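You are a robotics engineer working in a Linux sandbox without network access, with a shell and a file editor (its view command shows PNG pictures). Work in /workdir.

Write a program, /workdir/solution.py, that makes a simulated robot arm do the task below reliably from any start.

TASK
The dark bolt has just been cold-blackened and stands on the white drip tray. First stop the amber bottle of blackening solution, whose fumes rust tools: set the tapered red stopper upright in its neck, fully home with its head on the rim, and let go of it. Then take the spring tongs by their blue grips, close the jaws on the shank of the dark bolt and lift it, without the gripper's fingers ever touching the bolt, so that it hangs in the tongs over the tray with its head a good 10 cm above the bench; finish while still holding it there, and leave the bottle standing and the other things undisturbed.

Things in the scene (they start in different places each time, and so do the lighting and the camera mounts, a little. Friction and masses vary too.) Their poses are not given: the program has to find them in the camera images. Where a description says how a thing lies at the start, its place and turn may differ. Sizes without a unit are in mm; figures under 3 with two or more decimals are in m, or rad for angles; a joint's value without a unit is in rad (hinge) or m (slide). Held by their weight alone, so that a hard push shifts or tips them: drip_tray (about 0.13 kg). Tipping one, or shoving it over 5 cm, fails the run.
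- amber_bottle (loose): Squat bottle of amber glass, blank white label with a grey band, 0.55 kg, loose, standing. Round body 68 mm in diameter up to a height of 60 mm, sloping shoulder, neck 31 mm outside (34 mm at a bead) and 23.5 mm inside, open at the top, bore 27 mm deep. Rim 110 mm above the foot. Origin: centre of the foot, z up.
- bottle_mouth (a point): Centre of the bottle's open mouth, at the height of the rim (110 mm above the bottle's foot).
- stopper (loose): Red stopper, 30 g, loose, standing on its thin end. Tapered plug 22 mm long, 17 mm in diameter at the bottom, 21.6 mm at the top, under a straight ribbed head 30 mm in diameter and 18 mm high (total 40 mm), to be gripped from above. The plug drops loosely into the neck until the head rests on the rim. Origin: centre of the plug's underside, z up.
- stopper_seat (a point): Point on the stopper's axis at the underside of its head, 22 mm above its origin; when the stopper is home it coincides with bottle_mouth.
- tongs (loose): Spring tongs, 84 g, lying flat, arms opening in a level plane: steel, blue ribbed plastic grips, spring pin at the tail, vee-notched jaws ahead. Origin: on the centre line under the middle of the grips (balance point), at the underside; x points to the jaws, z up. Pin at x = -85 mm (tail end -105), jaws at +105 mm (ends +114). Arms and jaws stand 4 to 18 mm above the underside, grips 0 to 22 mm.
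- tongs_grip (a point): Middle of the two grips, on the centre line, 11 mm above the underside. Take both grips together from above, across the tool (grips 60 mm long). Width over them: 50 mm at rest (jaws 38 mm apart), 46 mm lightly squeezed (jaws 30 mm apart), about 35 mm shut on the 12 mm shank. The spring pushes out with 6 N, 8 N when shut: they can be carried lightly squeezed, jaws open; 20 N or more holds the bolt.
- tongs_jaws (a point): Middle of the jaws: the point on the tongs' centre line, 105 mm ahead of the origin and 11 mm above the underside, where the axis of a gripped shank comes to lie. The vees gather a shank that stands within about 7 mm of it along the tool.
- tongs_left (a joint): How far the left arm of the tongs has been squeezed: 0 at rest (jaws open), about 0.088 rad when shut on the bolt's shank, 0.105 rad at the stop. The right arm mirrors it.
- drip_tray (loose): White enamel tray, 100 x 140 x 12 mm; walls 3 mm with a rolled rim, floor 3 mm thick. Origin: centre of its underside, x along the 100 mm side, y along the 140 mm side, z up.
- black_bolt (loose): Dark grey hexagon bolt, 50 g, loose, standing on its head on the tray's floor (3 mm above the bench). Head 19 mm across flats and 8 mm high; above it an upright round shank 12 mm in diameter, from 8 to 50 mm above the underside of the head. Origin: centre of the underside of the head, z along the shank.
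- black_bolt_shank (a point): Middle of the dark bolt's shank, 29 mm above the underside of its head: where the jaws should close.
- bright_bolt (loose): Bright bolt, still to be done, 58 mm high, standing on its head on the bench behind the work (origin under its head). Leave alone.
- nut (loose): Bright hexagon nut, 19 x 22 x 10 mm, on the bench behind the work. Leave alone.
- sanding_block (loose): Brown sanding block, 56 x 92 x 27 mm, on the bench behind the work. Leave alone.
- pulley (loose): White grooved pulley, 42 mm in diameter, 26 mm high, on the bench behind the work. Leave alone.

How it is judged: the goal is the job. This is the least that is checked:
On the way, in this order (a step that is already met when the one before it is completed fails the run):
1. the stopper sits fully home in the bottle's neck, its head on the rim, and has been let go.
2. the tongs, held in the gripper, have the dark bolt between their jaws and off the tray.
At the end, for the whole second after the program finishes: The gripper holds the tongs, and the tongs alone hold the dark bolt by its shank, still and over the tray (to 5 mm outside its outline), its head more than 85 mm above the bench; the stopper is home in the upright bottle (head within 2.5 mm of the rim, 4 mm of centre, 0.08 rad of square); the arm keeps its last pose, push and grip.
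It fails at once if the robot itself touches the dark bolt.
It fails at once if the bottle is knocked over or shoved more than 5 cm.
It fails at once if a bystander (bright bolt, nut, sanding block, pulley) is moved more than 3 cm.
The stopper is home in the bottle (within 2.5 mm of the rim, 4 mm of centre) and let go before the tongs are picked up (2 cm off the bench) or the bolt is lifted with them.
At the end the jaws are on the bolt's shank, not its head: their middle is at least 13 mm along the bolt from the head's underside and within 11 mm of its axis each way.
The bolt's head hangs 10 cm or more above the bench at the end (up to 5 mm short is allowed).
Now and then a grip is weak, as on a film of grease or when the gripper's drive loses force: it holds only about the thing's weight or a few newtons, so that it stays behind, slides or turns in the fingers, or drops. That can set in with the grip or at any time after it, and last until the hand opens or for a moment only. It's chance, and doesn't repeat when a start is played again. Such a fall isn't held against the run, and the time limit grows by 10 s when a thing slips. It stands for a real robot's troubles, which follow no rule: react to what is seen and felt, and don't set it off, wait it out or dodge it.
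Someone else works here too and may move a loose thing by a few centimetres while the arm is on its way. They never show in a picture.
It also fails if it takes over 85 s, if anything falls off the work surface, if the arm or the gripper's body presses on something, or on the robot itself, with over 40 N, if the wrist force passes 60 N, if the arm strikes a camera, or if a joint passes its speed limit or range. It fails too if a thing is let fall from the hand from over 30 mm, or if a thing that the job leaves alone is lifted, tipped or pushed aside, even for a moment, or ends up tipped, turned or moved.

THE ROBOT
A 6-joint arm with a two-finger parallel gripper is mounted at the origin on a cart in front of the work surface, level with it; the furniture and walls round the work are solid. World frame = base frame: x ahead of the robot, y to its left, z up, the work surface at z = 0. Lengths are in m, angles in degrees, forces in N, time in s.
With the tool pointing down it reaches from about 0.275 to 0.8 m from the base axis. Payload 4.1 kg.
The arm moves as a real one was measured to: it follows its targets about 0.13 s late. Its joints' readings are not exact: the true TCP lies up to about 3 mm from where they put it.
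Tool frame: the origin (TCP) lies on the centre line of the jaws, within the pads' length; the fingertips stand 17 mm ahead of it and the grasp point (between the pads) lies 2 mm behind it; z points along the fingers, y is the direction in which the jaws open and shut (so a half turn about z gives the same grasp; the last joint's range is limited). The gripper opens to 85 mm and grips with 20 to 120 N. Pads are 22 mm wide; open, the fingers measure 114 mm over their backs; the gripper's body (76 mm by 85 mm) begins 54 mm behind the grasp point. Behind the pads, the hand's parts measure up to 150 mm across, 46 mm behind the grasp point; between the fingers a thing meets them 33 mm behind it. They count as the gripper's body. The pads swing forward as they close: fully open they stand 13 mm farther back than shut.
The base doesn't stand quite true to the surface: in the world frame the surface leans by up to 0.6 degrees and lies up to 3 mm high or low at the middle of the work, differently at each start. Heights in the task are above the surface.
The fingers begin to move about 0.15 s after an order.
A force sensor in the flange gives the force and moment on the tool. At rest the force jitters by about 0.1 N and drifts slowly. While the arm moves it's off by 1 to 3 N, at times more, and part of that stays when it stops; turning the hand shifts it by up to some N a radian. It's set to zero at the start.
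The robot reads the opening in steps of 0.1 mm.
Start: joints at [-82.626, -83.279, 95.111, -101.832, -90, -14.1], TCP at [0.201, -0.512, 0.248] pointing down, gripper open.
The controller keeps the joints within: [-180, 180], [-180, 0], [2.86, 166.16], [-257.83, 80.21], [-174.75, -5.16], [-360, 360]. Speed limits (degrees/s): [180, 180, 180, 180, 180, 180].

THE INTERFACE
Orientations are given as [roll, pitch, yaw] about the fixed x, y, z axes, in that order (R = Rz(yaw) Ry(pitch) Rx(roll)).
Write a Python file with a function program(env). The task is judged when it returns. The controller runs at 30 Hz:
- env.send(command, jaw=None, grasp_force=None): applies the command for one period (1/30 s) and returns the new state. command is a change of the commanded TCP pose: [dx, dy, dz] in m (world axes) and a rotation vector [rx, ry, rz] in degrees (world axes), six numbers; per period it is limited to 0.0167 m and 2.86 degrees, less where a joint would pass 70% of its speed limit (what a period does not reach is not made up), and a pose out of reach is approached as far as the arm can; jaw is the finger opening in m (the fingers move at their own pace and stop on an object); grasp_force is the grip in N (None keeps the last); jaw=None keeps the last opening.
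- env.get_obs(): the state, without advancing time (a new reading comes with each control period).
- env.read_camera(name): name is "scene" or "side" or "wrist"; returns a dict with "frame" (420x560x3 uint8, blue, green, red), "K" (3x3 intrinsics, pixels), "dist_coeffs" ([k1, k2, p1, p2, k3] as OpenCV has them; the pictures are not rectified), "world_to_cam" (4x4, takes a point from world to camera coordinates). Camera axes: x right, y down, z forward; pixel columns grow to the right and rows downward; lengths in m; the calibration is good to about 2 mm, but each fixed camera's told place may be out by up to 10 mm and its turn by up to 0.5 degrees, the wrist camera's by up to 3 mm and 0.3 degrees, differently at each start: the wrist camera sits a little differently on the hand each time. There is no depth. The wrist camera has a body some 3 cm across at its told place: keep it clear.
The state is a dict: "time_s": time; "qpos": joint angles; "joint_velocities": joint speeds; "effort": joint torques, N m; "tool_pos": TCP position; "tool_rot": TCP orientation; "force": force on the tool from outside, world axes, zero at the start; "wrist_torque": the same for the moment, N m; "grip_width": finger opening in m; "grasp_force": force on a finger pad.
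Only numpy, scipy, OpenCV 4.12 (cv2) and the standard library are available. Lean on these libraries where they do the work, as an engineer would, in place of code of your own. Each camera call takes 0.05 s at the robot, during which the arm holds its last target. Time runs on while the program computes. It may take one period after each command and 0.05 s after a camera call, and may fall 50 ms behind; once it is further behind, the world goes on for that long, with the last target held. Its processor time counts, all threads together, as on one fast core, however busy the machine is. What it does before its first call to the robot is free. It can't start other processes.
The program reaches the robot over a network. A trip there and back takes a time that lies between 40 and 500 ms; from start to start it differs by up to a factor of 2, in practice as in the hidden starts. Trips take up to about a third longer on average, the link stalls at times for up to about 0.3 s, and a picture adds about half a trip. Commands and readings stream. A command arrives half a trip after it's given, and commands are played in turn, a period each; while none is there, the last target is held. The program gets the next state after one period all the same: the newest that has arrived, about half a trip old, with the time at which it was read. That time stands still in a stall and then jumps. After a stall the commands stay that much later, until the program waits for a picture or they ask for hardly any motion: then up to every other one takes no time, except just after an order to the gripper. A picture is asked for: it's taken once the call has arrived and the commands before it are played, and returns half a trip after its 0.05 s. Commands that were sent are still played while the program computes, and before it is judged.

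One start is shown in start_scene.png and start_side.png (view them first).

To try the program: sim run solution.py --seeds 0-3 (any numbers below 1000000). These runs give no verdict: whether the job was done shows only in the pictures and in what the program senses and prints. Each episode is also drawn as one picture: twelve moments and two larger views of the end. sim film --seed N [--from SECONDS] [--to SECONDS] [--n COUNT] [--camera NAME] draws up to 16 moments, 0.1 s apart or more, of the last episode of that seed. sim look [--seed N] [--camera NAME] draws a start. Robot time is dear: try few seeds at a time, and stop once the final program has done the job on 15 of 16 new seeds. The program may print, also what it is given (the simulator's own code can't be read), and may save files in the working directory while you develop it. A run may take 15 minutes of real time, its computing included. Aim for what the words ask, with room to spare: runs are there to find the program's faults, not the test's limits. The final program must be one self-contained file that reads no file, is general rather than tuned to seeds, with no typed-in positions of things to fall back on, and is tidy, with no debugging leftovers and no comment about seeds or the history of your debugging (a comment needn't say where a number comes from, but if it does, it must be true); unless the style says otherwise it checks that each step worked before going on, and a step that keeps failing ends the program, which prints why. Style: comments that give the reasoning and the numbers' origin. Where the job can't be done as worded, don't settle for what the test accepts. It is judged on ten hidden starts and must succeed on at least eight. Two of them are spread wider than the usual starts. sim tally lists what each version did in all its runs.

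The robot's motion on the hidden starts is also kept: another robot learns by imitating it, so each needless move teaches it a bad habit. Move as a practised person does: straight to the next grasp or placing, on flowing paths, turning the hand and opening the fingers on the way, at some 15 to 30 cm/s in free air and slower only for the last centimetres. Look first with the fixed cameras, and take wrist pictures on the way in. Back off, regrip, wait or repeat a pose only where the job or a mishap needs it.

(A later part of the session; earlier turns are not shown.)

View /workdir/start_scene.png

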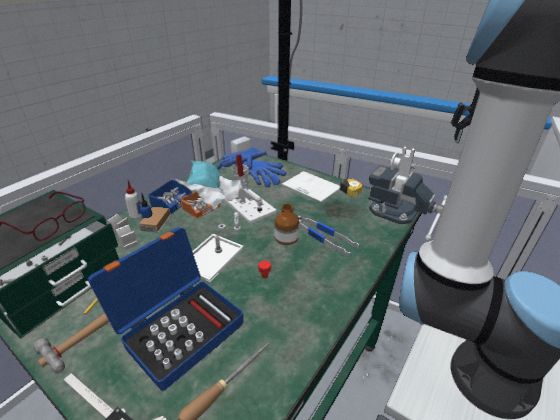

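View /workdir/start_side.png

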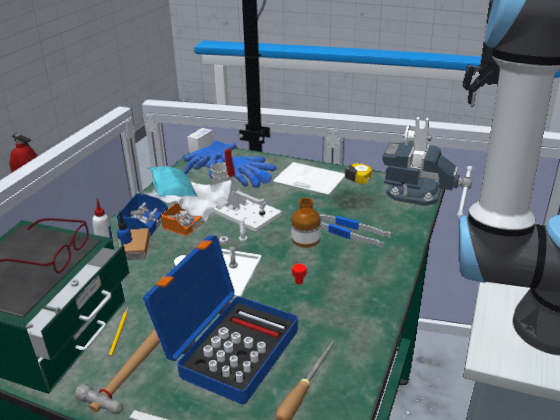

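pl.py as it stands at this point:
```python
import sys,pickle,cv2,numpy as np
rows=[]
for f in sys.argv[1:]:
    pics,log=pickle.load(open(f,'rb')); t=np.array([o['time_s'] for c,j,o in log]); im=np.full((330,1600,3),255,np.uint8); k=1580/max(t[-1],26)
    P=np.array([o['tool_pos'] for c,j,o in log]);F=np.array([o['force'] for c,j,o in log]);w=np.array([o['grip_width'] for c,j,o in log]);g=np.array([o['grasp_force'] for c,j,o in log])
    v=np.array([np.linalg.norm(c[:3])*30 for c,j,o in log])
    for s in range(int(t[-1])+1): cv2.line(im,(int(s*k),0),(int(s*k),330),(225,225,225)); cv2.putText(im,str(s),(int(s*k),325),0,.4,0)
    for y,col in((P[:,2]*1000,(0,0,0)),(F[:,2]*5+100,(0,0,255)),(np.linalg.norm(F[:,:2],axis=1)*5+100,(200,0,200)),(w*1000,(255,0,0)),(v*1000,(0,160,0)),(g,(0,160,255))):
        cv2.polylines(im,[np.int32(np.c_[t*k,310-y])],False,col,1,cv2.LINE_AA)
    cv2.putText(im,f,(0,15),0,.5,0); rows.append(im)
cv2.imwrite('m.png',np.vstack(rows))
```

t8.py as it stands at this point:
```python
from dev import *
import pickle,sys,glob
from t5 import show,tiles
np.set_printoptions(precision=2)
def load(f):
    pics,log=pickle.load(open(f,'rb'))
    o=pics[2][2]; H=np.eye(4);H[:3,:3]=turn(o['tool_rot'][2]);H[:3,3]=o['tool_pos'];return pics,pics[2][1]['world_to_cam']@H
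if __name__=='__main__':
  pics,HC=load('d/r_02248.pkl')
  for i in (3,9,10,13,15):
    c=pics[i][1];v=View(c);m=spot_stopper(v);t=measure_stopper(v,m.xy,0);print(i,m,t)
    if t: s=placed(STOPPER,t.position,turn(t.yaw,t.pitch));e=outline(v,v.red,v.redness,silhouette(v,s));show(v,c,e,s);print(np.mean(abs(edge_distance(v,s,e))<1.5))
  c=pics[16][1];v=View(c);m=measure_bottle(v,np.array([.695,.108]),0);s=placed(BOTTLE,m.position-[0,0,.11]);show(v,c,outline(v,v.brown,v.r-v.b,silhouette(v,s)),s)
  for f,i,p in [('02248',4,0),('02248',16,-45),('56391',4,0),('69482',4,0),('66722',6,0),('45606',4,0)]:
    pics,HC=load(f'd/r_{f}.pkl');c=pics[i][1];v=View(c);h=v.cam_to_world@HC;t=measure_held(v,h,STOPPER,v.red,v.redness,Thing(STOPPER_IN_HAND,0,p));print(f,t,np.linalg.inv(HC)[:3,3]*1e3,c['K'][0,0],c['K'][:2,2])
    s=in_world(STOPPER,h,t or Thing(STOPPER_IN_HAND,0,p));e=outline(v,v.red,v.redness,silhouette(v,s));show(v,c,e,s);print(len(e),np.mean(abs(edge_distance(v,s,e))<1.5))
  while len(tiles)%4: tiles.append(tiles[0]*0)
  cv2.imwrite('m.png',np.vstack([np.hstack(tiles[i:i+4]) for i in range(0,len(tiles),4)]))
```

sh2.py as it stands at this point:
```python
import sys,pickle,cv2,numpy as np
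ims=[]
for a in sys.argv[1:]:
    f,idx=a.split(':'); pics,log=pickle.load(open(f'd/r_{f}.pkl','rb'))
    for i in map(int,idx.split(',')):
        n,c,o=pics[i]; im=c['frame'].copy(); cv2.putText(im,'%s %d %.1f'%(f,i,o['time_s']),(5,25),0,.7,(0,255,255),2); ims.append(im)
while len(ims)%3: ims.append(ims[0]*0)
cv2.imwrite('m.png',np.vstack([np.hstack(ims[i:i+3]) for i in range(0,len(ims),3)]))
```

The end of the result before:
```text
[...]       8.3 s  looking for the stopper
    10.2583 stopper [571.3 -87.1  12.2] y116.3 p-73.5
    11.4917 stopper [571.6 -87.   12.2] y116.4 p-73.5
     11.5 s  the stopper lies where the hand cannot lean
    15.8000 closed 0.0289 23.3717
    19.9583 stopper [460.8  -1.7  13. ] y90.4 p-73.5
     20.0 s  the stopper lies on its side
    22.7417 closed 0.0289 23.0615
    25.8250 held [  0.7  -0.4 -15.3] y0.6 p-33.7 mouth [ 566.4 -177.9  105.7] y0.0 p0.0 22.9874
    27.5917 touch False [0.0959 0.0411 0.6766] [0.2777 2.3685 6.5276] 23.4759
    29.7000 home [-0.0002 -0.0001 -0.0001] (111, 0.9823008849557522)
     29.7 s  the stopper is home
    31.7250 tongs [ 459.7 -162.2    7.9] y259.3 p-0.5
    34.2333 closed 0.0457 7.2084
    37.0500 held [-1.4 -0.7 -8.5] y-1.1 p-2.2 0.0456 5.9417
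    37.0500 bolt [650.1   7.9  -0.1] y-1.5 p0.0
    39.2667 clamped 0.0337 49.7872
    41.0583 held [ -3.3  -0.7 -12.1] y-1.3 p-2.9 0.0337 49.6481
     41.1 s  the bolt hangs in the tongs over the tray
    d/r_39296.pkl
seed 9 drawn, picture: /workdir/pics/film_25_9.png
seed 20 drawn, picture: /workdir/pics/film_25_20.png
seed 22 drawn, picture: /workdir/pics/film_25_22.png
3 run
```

```bash
cd /workdir; python3 pl.py d/r_84103.pkl d/r_23560.pkl d/r_39296.pkl; cp m.png m0.png; python3 sh2.py 23560:9,10,11,12,13,14; sim film --seed 12 --from 15 --to 18 --n 8 --camera side
```

View /workdir/m.png

View /workdir/m0.png

View /workdir/pics/film_22_8.png

```text
picture: /workdir/pics/part_0_12.png
Traceback (most recent call last):
  File "/workdir/sh2.py", line 6, in <module>
    n,c,o=pics[i]; im=c['frame'].copy(); cv2.putText(im,'%s %d %.1f'%(f,i,o['time_s']),(5,25),0,.7,(0,255,255),2); ims.append(im)
          ~~~~^^^
IndexError: list index out of range
```

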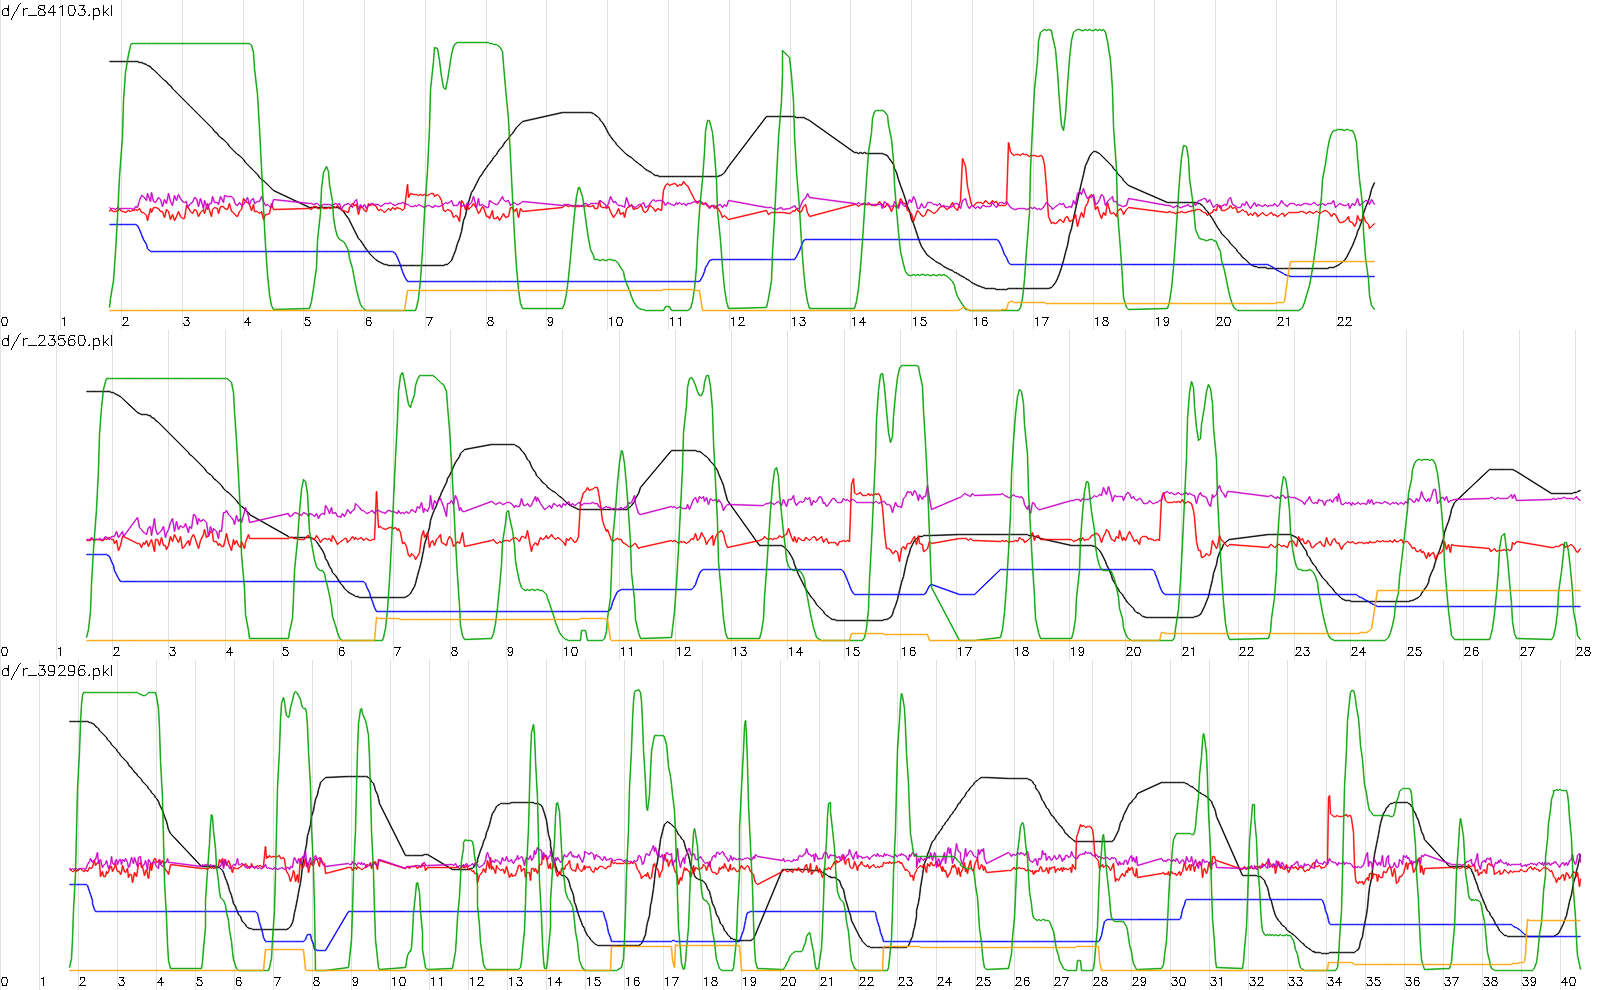

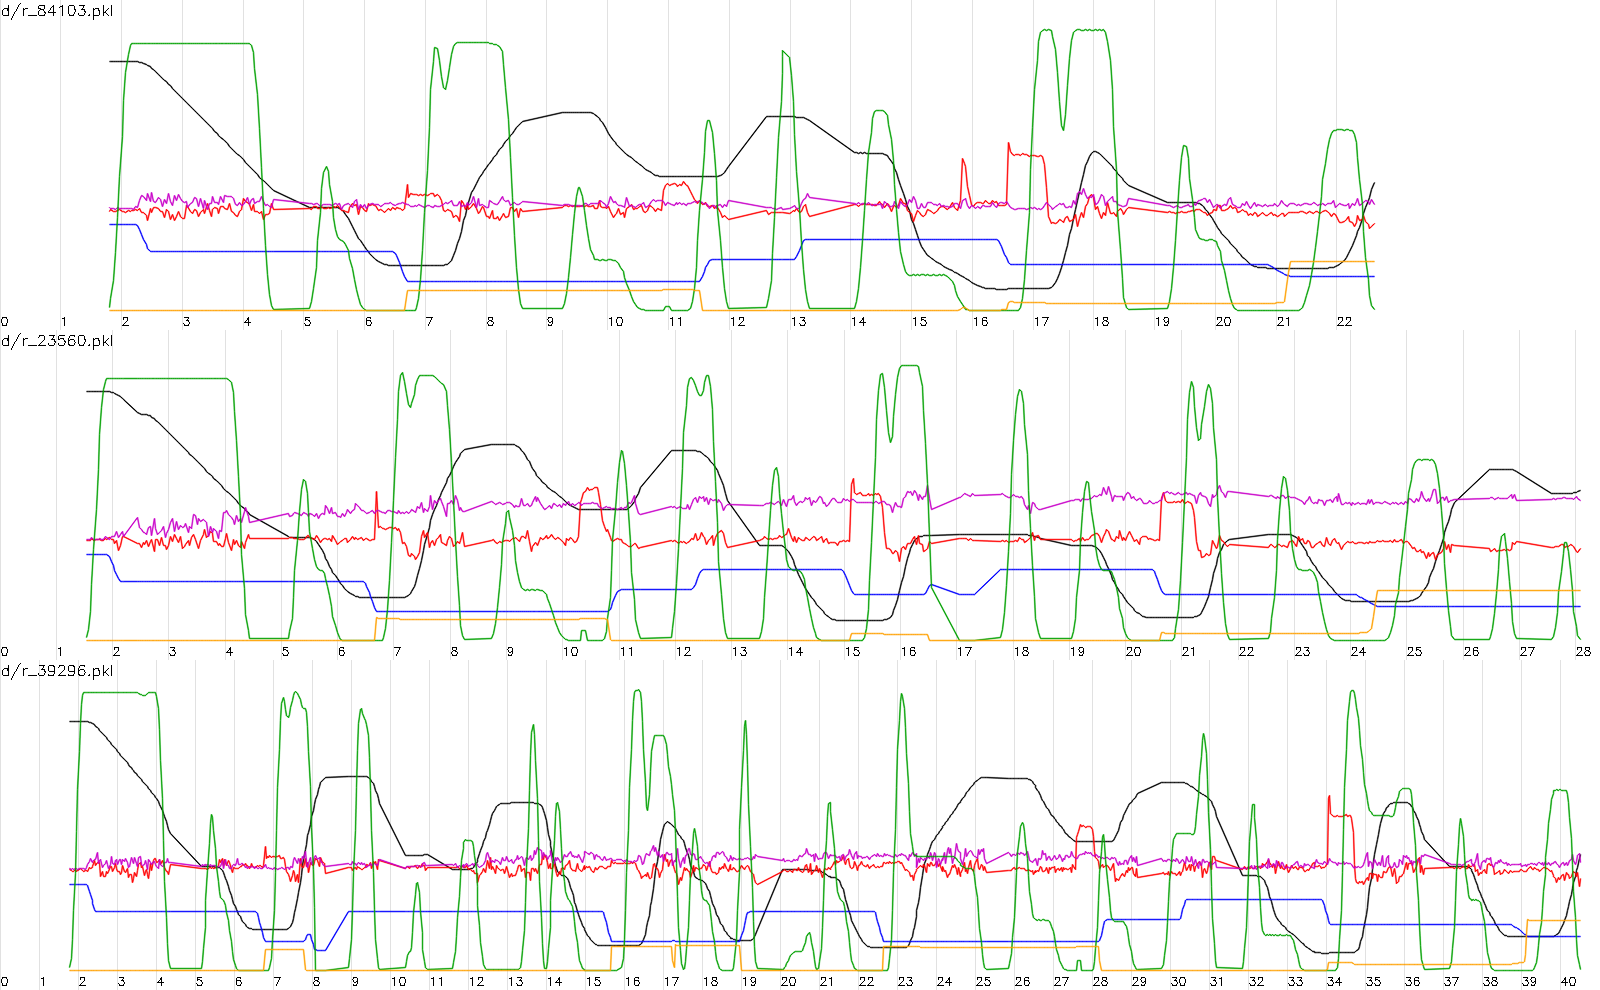

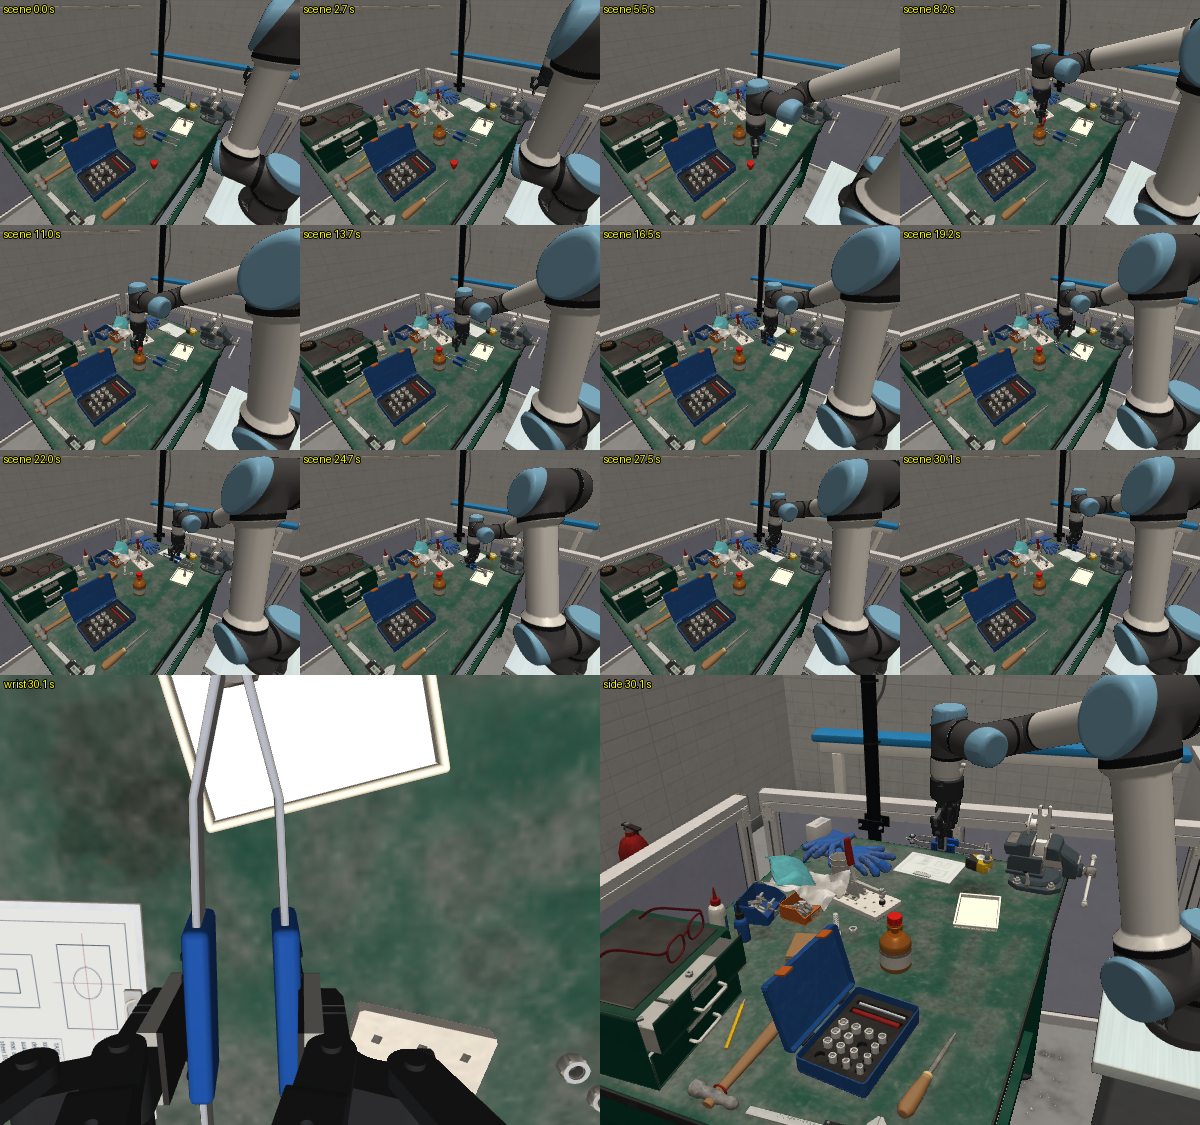

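```bash
cd /workdir; cat > t13.py <<'E'
from t8 import *
tiles.clear()
for f,idx in(('23560',(10,11,12)),('84103',(7,8)),('69482',(7,8)),('39296',(-1,))):
  pics,HC=load(f'd/r_{f}.pkl')
  for i in idx:
    n,c,o=pics[i];w=o['grip_width'];v=View(c);h=v.cam_to_world@HC;G=grips(squeeze_at(w))
    t=measure_held(v,h,w,G,v.blue,v.b-v.g,Thing(TONGS_IN_HAND,0,0));s=in_world(G,h,t)
    pad = lattice([-11, 11], [0, 8], [-16, 22]) * MM + [0, w / 2, 0]
    pads = silhouette(v, placed([pad, pad * [1, -1, 1]], h[:3, 3], h[:3, :3]), 8)
    e=outline(v,v.blue,v.b-v.g,silhouette(v,s,6),pads);show(v,c,e,s);print(t,len(e),np.mean(abs(edge_distance(v,s,e))<1.5))
cv2.imwrite('m.png',np.vstack([np.hstack(tiles[i:i+4]) for i in range(0,len(tiles),4)]))
E
python3 t13.py
```

View /workdir/m.png

```text
[ -3.7   2.1 -11.9] y0.6 p-2.4 301 0.5913621262458472
[ 2.   0.1 -4.4] y1.1 p18.8 294 0.6326530612244898
[ 1.8  0.1 -4.5] y1.0 p18.3 294 0.6292517006802721
[ -2.6  -0.3 -11.2] y2.9 p-1.3 305 0.8819672131147541
[ -3.9   0.1 -12.9] y3.0 p-1.4 286 0.8846153846153846
[-1.2 -0.9 -8.6] y-0.5 p-3.1 304 0.8157894736842105
[ -2.5  -0.8 -11.1] y-0.7 p-4.2 293 0.8737201365187713
[ -3.3  -0.6 -12.2] y-1.3 p-2.8 295 0.8711864406779661
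```

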